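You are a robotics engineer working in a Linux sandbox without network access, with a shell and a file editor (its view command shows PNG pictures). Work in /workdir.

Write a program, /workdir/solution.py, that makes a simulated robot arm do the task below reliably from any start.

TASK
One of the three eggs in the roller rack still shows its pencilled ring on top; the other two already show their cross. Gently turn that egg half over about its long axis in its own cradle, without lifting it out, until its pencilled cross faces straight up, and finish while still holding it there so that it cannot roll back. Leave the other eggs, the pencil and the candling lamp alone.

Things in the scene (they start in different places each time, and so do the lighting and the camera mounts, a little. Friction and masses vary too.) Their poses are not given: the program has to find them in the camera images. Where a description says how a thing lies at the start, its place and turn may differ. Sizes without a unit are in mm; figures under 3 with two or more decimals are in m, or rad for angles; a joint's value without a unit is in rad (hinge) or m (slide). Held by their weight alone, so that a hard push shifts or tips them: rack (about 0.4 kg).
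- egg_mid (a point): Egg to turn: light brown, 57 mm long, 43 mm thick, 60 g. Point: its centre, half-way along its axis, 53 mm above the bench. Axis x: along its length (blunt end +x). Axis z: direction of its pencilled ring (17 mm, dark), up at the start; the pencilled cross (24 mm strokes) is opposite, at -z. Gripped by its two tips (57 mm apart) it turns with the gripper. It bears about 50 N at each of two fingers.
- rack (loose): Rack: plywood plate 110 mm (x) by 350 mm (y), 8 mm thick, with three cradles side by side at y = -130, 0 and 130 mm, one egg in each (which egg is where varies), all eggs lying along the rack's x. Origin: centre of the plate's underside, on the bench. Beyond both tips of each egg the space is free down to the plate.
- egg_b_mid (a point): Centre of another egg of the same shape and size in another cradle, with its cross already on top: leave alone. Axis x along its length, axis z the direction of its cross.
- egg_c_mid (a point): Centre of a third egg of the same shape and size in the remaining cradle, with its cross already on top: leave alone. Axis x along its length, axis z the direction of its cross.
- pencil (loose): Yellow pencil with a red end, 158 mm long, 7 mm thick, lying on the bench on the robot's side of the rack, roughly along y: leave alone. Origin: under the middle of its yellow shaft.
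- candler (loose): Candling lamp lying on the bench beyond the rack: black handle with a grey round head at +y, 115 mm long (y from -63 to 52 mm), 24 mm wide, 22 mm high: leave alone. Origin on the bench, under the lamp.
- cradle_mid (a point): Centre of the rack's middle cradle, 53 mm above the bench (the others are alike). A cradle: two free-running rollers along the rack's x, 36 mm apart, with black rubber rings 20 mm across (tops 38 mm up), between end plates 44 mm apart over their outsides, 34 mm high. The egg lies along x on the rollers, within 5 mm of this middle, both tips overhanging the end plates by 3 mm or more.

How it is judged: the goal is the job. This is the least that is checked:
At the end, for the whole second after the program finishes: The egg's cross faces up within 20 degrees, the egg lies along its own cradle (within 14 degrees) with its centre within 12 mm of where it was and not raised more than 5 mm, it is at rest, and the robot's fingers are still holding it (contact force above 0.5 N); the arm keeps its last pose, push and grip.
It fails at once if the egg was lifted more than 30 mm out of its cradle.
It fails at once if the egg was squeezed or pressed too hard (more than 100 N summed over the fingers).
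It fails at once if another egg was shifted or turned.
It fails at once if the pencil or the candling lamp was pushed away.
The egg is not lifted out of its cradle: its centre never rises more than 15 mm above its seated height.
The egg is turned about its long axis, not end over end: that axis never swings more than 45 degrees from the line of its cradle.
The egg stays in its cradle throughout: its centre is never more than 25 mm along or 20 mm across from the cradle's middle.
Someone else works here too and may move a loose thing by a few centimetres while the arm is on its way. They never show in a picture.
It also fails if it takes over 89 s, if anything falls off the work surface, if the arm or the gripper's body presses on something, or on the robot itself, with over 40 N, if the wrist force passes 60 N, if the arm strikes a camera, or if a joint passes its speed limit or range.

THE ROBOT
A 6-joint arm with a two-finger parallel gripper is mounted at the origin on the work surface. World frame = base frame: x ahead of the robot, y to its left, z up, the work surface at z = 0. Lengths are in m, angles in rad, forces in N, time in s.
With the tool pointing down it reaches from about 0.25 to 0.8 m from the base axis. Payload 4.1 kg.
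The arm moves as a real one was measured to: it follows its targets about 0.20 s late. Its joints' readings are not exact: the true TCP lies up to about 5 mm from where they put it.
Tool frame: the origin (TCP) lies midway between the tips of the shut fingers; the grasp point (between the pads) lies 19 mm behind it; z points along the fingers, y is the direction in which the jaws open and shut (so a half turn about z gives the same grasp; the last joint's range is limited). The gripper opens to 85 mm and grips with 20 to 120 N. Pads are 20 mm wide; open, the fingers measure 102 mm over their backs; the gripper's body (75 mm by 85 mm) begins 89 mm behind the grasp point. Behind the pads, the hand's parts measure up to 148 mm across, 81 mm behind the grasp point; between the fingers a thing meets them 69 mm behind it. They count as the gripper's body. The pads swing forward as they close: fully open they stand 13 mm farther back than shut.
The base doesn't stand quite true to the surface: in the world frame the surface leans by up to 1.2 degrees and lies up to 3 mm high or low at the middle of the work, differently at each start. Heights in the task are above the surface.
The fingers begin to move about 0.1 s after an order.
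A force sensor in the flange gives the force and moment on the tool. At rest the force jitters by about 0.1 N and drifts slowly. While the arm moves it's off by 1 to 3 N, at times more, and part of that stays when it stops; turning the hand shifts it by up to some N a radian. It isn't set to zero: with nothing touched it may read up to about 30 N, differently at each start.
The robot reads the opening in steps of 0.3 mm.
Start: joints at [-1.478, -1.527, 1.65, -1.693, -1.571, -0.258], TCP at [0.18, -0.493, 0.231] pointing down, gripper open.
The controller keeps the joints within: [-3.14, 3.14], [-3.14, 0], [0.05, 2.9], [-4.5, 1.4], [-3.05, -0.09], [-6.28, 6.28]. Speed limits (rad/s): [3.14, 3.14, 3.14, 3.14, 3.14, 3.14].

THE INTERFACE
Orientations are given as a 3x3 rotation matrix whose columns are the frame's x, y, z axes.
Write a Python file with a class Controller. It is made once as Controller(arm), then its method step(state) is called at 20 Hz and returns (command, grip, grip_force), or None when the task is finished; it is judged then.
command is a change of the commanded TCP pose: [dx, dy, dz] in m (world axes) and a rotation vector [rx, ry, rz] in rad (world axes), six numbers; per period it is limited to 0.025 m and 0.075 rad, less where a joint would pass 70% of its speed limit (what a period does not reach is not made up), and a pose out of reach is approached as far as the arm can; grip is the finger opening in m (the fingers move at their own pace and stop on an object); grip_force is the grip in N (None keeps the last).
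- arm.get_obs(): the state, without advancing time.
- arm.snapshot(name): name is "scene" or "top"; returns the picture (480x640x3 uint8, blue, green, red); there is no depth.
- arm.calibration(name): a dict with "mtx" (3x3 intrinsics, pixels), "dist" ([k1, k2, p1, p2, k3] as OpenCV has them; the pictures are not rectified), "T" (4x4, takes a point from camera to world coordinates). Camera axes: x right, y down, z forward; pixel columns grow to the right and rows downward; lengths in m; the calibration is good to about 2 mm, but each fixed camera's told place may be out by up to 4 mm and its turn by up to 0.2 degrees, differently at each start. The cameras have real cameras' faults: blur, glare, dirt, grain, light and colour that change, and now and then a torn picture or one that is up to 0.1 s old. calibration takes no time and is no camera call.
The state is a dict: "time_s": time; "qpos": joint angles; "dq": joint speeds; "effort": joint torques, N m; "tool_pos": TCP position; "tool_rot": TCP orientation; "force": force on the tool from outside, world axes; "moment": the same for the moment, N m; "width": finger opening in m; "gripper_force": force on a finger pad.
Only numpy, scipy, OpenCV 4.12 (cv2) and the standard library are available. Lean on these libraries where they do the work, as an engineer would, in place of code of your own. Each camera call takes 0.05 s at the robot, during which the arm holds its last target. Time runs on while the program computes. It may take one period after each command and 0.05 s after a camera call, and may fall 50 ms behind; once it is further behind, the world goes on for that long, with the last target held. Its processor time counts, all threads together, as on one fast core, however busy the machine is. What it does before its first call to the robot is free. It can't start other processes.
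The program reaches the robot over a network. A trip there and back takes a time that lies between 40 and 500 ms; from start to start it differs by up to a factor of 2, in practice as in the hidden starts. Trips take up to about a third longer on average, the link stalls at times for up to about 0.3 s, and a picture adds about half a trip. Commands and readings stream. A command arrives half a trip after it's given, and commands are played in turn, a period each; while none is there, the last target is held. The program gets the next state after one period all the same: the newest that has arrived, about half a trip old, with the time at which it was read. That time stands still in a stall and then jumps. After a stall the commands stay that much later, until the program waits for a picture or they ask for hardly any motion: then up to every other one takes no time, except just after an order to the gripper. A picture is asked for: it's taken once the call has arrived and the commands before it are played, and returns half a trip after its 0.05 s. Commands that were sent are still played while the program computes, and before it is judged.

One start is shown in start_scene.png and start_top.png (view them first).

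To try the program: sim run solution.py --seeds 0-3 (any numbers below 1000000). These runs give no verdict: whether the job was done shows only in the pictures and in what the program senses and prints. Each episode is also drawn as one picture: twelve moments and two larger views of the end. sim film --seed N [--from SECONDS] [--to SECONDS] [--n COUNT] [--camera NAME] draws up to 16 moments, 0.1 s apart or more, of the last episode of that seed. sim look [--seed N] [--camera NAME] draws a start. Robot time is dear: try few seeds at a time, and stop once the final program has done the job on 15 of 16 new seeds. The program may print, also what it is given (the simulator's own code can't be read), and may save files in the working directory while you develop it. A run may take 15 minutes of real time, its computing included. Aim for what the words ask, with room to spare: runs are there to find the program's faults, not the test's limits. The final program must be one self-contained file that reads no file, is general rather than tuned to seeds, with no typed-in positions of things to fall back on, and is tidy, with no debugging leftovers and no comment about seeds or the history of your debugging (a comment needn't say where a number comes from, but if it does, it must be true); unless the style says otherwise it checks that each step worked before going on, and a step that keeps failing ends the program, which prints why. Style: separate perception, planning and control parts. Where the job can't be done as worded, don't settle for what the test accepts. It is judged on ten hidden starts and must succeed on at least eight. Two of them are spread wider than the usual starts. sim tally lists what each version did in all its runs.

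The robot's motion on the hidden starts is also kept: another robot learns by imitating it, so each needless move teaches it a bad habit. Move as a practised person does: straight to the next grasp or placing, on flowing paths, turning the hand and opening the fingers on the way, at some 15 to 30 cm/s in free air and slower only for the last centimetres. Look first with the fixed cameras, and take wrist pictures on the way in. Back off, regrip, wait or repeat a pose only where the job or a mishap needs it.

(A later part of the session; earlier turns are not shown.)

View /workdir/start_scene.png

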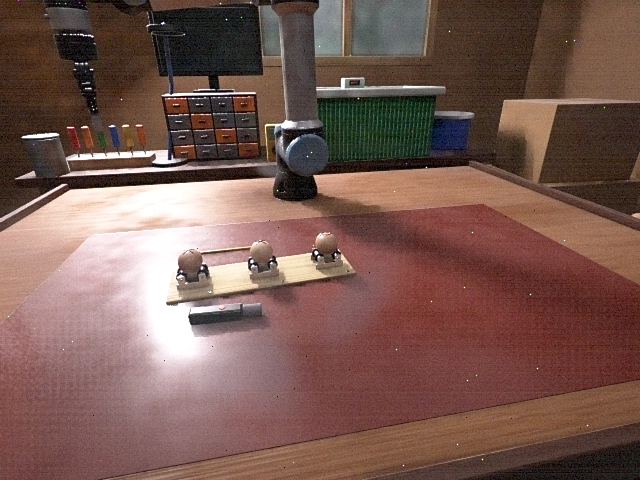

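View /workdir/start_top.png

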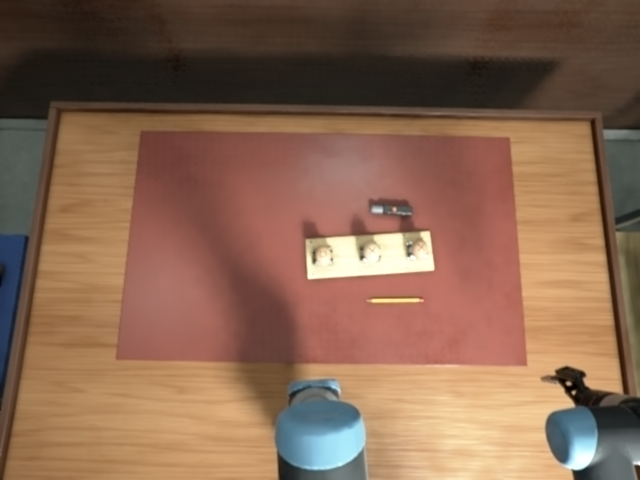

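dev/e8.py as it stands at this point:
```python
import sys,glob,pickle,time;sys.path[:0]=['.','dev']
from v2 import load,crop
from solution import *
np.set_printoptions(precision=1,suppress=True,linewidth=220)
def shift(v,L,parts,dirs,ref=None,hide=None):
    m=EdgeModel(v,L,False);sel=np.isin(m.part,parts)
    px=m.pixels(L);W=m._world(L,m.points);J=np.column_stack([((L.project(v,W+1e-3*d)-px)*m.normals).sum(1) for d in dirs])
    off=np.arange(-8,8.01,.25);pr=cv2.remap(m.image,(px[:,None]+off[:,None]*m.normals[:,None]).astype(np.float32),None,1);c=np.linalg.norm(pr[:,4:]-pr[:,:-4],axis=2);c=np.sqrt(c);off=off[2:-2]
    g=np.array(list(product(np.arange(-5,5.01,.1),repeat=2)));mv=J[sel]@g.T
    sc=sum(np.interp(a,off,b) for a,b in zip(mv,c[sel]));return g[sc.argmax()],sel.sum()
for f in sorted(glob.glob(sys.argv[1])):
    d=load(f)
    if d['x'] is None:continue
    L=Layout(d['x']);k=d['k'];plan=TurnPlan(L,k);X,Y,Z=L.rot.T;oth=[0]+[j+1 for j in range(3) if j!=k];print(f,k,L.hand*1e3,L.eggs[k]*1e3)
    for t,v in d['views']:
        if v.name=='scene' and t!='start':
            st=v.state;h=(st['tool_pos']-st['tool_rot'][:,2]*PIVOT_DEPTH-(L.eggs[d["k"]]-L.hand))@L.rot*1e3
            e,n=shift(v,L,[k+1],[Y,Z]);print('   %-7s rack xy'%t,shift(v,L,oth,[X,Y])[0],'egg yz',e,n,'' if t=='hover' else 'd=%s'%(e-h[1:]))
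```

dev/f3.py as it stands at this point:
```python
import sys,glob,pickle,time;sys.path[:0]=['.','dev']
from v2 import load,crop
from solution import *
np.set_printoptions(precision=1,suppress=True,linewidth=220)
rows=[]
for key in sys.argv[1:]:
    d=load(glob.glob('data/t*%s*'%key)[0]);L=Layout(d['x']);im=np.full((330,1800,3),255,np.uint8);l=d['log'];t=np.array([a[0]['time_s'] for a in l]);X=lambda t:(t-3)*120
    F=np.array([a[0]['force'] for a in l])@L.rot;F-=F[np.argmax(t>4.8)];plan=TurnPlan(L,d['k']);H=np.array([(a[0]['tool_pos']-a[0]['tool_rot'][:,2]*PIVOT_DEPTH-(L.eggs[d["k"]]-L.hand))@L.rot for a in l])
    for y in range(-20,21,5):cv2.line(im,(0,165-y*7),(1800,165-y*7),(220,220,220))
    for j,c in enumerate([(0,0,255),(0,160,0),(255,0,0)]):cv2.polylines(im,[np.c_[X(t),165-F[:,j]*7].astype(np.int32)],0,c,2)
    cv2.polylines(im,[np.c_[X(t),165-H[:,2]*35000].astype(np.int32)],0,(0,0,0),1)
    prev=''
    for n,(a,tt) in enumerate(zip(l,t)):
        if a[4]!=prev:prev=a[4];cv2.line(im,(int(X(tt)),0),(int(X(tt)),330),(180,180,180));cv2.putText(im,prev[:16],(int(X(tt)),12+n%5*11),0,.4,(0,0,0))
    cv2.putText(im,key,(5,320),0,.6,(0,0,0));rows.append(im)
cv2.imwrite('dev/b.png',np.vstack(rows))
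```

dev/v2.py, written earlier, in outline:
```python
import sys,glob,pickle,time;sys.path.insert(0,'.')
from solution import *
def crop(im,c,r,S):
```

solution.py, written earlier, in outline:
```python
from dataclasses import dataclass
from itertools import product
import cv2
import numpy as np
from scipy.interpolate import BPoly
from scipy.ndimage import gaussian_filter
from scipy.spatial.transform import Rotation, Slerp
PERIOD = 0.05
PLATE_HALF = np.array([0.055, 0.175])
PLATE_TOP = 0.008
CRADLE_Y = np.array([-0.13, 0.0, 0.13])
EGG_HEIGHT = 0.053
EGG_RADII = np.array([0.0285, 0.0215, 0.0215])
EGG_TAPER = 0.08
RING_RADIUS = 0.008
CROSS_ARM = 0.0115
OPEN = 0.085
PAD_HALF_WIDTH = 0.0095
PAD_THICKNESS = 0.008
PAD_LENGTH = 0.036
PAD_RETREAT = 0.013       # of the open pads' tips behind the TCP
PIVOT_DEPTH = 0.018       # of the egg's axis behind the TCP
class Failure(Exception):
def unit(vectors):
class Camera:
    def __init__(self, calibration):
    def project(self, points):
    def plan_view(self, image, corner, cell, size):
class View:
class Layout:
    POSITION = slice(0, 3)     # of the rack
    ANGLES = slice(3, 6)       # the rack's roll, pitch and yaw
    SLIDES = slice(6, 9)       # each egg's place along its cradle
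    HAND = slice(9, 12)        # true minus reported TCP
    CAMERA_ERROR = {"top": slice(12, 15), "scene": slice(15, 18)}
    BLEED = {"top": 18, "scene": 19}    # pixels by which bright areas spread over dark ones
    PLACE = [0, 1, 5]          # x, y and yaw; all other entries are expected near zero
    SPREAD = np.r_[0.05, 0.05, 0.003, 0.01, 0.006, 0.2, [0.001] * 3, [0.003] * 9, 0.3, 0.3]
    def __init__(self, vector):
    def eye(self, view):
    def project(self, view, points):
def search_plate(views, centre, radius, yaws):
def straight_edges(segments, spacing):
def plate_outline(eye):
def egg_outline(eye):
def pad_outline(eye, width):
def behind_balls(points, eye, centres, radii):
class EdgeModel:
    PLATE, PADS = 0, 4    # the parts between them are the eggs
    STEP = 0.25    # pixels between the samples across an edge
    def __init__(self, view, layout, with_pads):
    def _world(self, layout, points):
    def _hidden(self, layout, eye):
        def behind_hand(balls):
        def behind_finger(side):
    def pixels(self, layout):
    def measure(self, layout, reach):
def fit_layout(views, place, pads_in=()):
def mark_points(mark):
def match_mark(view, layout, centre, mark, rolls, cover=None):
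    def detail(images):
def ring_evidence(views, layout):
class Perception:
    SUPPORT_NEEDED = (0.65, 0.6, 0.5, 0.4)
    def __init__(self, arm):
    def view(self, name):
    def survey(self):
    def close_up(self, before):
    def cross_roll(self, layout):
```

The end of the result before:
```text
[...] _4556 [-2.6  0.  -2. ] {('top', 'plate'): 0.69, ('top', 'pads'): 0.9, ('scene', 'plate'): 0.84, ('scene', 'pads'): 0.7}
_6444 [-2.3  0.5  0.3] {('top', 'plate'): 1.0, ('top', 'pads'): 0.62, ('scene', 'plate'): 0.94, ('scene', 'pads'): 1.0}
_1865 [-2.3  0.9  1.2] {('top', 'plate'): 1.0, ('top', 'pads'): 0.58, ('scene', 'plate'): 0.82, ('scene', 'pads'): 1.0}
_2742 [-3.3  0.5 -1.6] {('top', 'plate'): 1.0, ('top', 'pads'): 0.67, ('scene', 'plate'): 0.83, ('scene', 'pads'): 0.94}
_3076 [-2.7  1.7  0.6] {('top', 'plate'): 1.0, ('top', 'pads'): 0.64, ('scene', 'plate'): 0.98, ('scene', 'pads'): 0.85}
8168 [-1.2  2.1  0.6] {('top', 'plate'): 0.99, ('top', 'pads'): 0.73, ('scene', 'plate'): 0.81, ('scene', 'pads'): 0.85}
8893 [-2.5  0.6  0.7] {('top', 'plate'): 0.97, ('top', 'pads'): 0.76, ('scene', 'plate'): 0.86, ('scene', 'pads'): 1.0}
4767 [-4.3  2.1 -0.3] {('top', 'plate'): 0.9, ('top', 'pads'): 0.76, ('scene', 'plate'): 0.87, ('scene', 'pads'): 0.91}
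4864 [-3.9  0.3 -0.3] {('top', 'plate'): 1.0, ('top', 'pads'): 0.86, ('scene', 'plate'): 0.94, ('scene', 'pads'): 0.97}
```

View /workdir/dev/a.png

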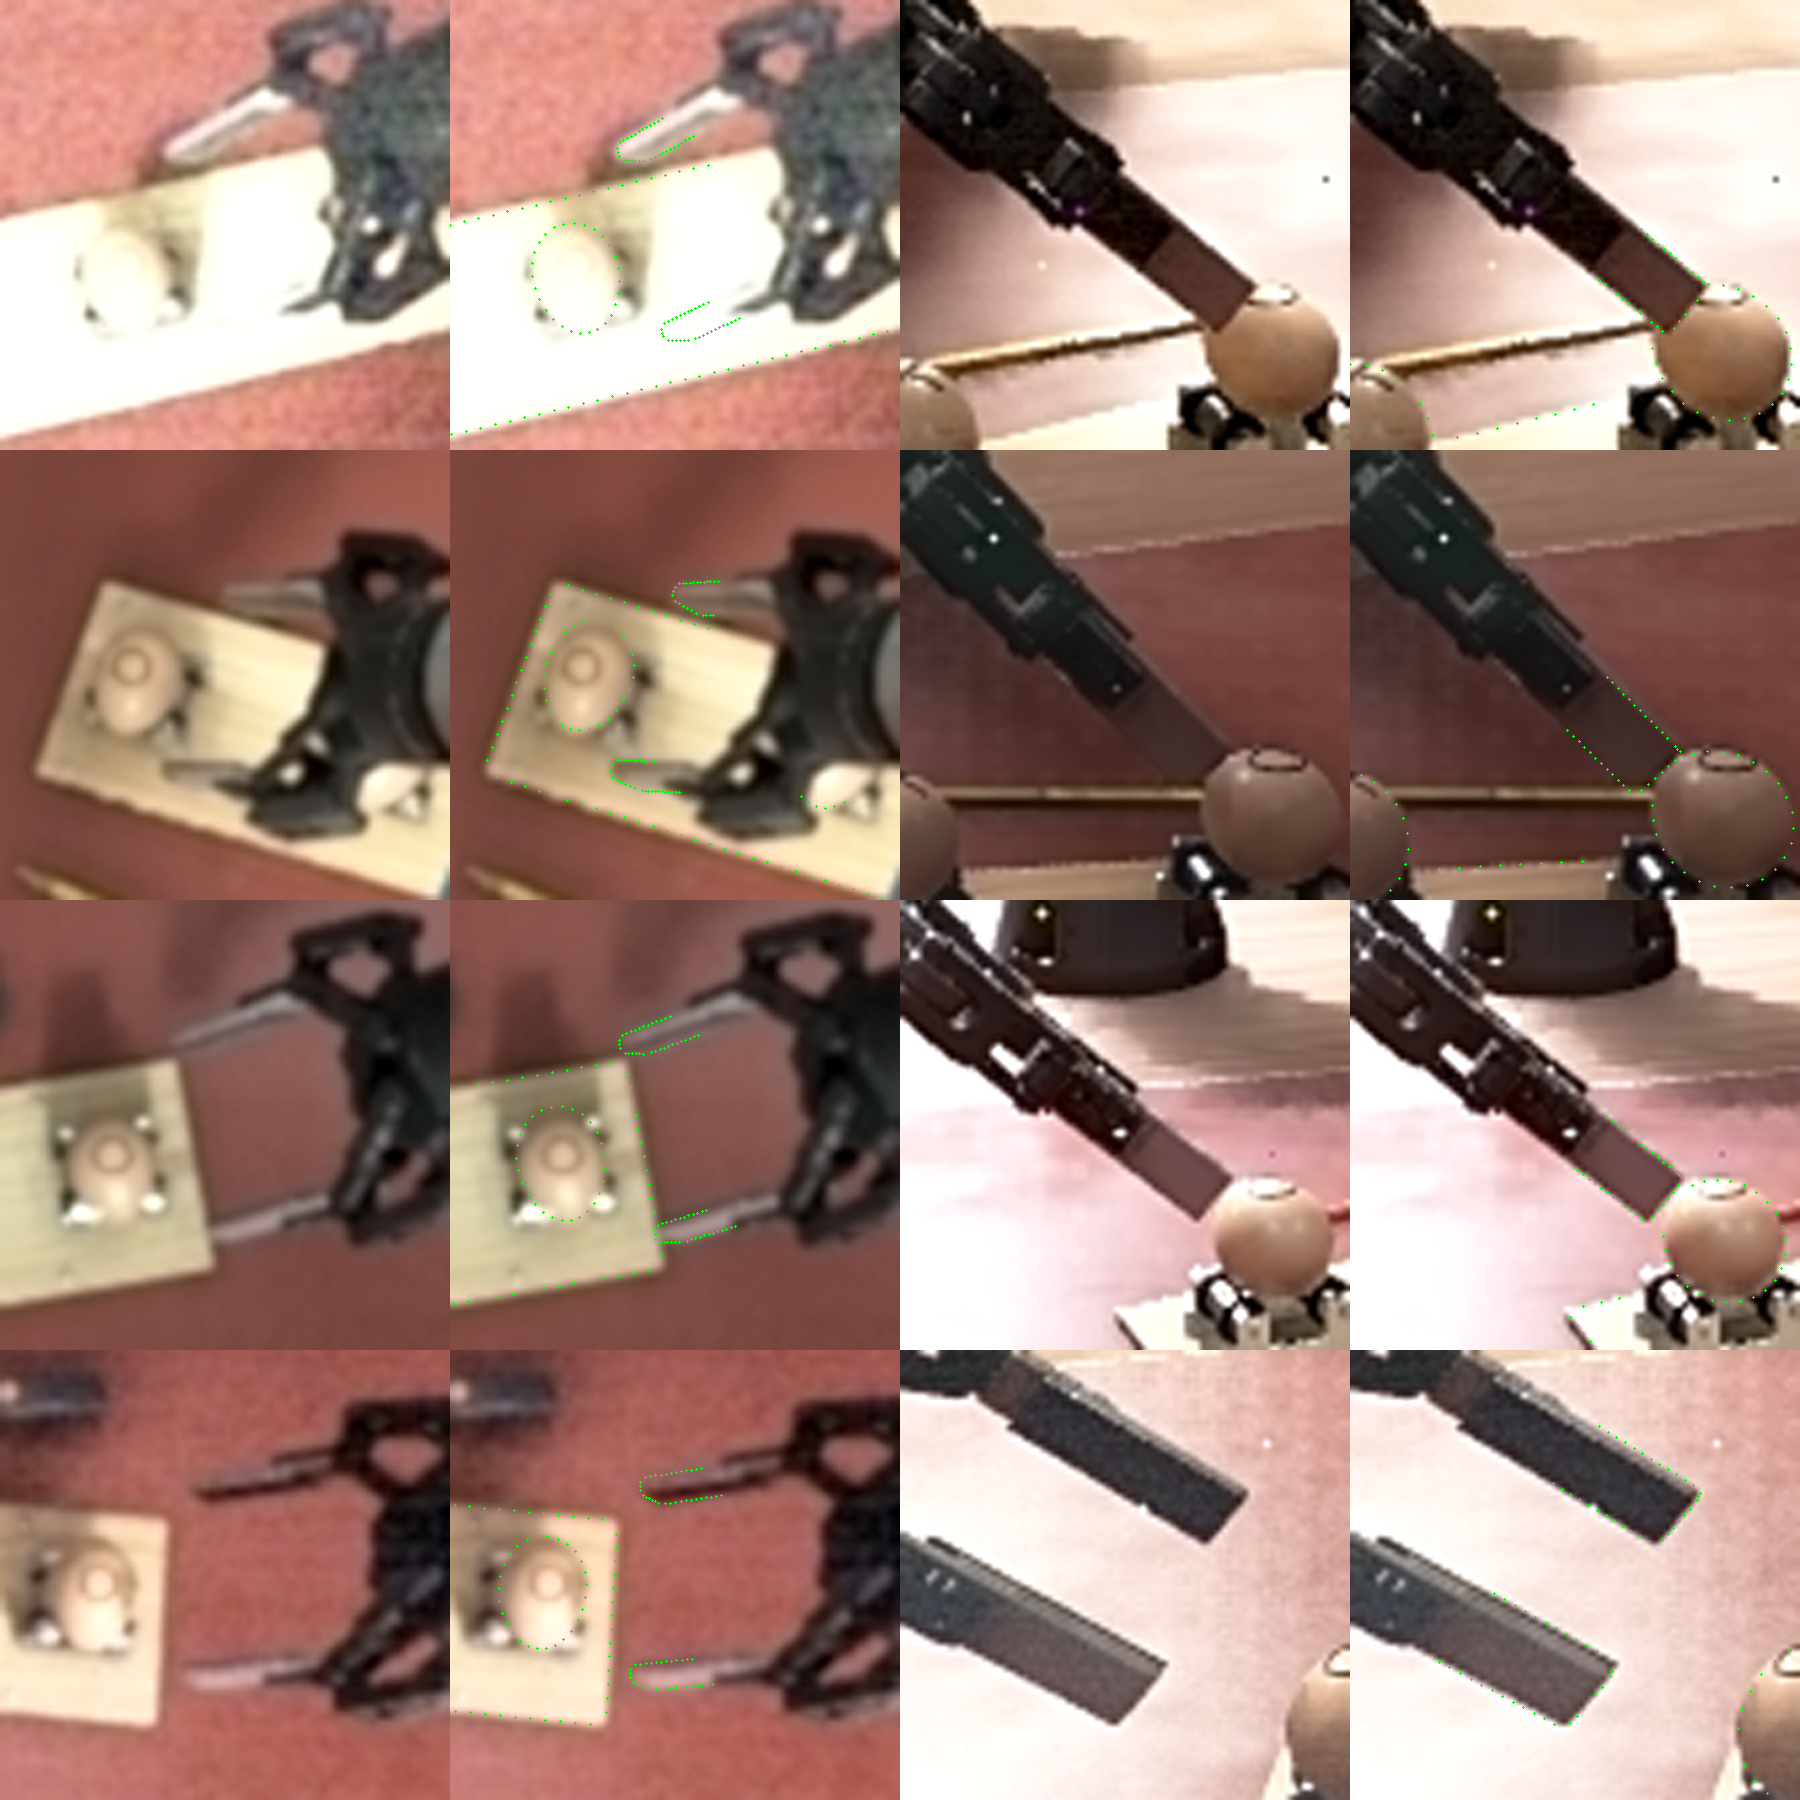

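```bash
cd /workdir; mkdir -p data/old; mv data/t3_* data/old/; python3 dev/mk3.py x; sim run dev/t3.py --seeds 8-9; sim run dev/t3.py --seeds 11-12; python3 dev/e8.py 'data/t3_*'; python3 dev/f3.py $(ls data/t3_* | sed 's/.*_\([0-9]*\.pkl\)/_\1/')
cat > dev/v4.py <<'E'
import sys,glob,pickle,time;sys.path[:0]=['.','dev']
from v2 import load,crop
from solution import *
rows=[]
for f in sorted(glob.glob('data/t3_*'))[-4:]:
    d=load(f);L=Layout(d['x']);e=L.eggs[d['k']];row=[]
    for t,v in d['views']:
        if t=='start' or (t=='end')==(v.name=='top'):continue
        i,g=crop(v.image,L.project(v,e),20 if v.name=='top' else int(.045*349/np.linalg.norm(e-v.camera.pos)),300);cv2.putText(i,t,(3,15),0,.5,(0,255,0))
        for p in L.project(v,np.vstack([egg_outline((L.eye(v)-e)@L.rot)[0],[[0,0,.0215]]])@L.rot.T+e):cv2.circle(i,g(p),1,(0,255,0),-1)
        row.append(i)
        if t=='hover':row=row[-1:]
        if t=='grip' and v.name=='top' and len(row)==2:print(f,match_mark(v,L,e,'ring',np.radians(np.arange(-10,11,2.))))
    rows.append(np.hstack((row+[row[0]*0]*5)[:5]))
cv2.imwrite('dev/a.png',np.vstack(rows))
E
python3 dev/v4.py
```

View /workdir/dev/a.png

View /workdir/dev/b.png

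```text
seed 8: ran (18.95 s, 0.14 s of it while the program computed)
  peaks (forces smoothed over 0.04 s; joint_speed as a share of its limit): {'wrist_N': 7.17, 'joint_speed': 0.36}
  printed:
    fit t=0.6 [511.14 115.36  -2.37  -3.     4.62 199.13] hand [0. 0. 0.] [1.  0.  0.9 0. ]
    ring [ 1.53 -1.44 -1.18]
    fit t=4.2 [512.14 115.09  -1.95  -2.21   4.01 196.68] hand [-2.1   0.44  0.27] [1.   0.59 0.94 1.  ]
    seat 0.9
    seat 0.9
    cross 0.43 -8
    cross 0.43 4
    cross 0.63 6
    Holding the egg with its cross 6 degrees from straight up.
    egg 0 tilts [ 45. -45. -45.] lift 0.9 defl [ 0.03 -0.11  0.15] t 16.3
    data/t3_1799225599_6444.pkl
seed 9: ran (21.39 s, 0.12 s of it while the program computed)
  peaks (forces smoothed over 0.04 s; joint_speed as a share of its limit): {'wrist_N': 4.99, 'joint_speed': 0.37}
  printed:
    fit t=0.6 [607.7   64.88  -1.24  -0.31   2.4  193.43] hand [0. 0. 0.] [1.   0.   0.91 0.  ]
    ring [-0.84  0.94 -0.79]
    fit t=4.8 [609.2   64.34  -1.87  -0.02   0.65 193.12] hand [-2.38  0.86  2.35] [0.98 0.55 0.93 1.  ]
    seat 1.7
    seat 1.6
    cross 0.70 10
    seat 1.7
    cross 0.67 2
    Holding the egg with its cross 2 degrees from straight up.
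    egg 1 tilts [ 45. -45. -52.] lift 1.7 defl [ 0.02 -0.08  0.09] t 18.9
    data/t3_1799225600_6432.pkl
seed 8 drawn, picture: /workdir/pics/film_15_8.png
seed 9 drawn, picture: /workdir/pics/film_15_9.png
2 run
seed 11: ran (16.87 s, 0.16 s of it while the program computed)
  peaks (forces smoothed over 0.04 s; joint_speed as a share of its limit): {'wrist_N': 30.02, 'joint_speed': 0.37}
  printed:
    fit t=0.4 [ 597.02  -89.72   -1.86   -5.     -5.65 -325.39] hand [0. 0. 0.] [0.98 0.   0.89 0.  ]
    ring [-1.16 -0.99  0.8 ]
    fit t=4.3 [ 596.63  -89.31   -3.36   -4.59   -8.09 -327.92] hand [-0.04 -0.42  2.63] [0.71 0.47 0.9  0.58]
    seat 4.6
    seat 6.5
    cross 0.35 20
    cross 0.38 32
    cross 0.34 24
    cross 0.42 36
    Holding the egg after half a turn, but its cross could not be seen.
    egg 2 tilts [ 45. -45. -45.] lift 6.5 defl [ 0.7  -0.41  0.9 ] t 14.6
    data/t3_1799225672_7321.pkl
seed 12: ran (18.82 s, 0.17 s of it while the program computed)
  peaks (forces smoothed over 0.04 s; joint_speed as a share of its limit): {'wrist_N': 5.63, 'joint_speed': 0.37}
  printed:
    fit t=0.6 [ 614.91   60.7    -2.2    -5.61   -9.5  -227.19] hand [0. 0. 0.] [1.  0.  0.8 0. ]
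    ring [-1.46  1.42 -1.44]
    fit t=4.7 [ 616.24   59.55   -0.81   -3.94  -12.81 -227.79] hand [-3.2   1.7  -1.38] [1.   0.73 0.79 0.81]
    seat 1.0
    seat 1.2
    cross 0.78 8
    Holding the egg with its cross 8 degrees from straight up.
    egg 1 tilts [ 45. -45. -45.] lift 1.2 defl [ 0.   -0.05  0.01] t 16.4
    data/t3_1799225671_4097.pkl
seed 11 drawn, picture: /workdir/pics/film_17_11.png
seed 12 drawn, picture: /workdir/pics/film_17_12.png
2 run
data/t3_1799225599_6444.pkl 0 [-2.1  0.4  0.3] [537.  -12.4  51.3]
   hover   rack xy [-0. -0.] egg yz [-1.8  0.1] 24 
   end     rack xy [-0.  -0.5] egg yz [-3.8  1.4] 19 d=[-5.6  0.1]
   end     rack xy [-0. -0.] egg yz [-3.8  1.4] 19 d=[-5.7 -0.2]
   end     rack xy [-0.  -0.5] egg yz [-3.8  1.4] 19 d=[-5.7 -0.2]
data/t3_1799225600_6432.pkl 1 [-2.4  0.9  2.3] [608.6  64.2  51.1]
   hover   rack xy [-0. -0.] egg yz [-0.6  0.6] 22 
   end     rack xy [-0. -0.] egg yz [2.9 1.4] 20 d=[ 1.  -0.6]
   end     rack xy [-0. -0.] egg yz [3.1 1.2] 21 d=[ 1.  -0.8]
   end     rack xy [-0. -0.] egg yz [3.2 1.4] 21 d=[ 1.  -0.9]
data/t3_1799225671_4097.pkl 1 [-3.2  1.7 -1.4] [615.4  60.   52.2]
   hover   rack xy [ 0.4 -0.4] egg yz [0.2 1.4] 28 
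   end     rack xy [ 0.7 -0.3] egg yz [1.1 1.6] 18 d=[-1.6  0. ]
   end     rack xy [ 0.7 -0.3] egg yz [1.2 2. ] 18 d=[-1.6  0.2]
data/t3_1799225672_7321.pkl 2 [-0.  -0.4  2.6] [638.2  34.1  49. ]
   hover   rack xy [-0. -0.] egg yz [ 0.9 -1.1] 28 
   end     rack xy [-0.3  2.8] egg yz [3.4 4.6] 16 d=[ 3.7 -2.9]
   end     rack xy [-0.6  2.9] egg yz [3.7 4.5] 16 d=[ 3.8 -3.4]
   end     rack xy [-0.6  2.9] egg yz [4.5 5. ] 16 d=[ 4.5 -3. ]
data/t3_1799225599_6444.pkl (np.float64(0.6548237303011403), np.float64(-0.03490658503988659))
data/t3_1799225600_6432.pkl (np.float64(0.144368433212141), np.float64(0.0))
data/t3_1799225671_4097.pkl (np.float64(0.5105969871814915), np.float64(0.0))
data/t3_1799225672_7321.pkl (np.float64(0.1501839421660401), np.float64(0.03490658503988659))
```

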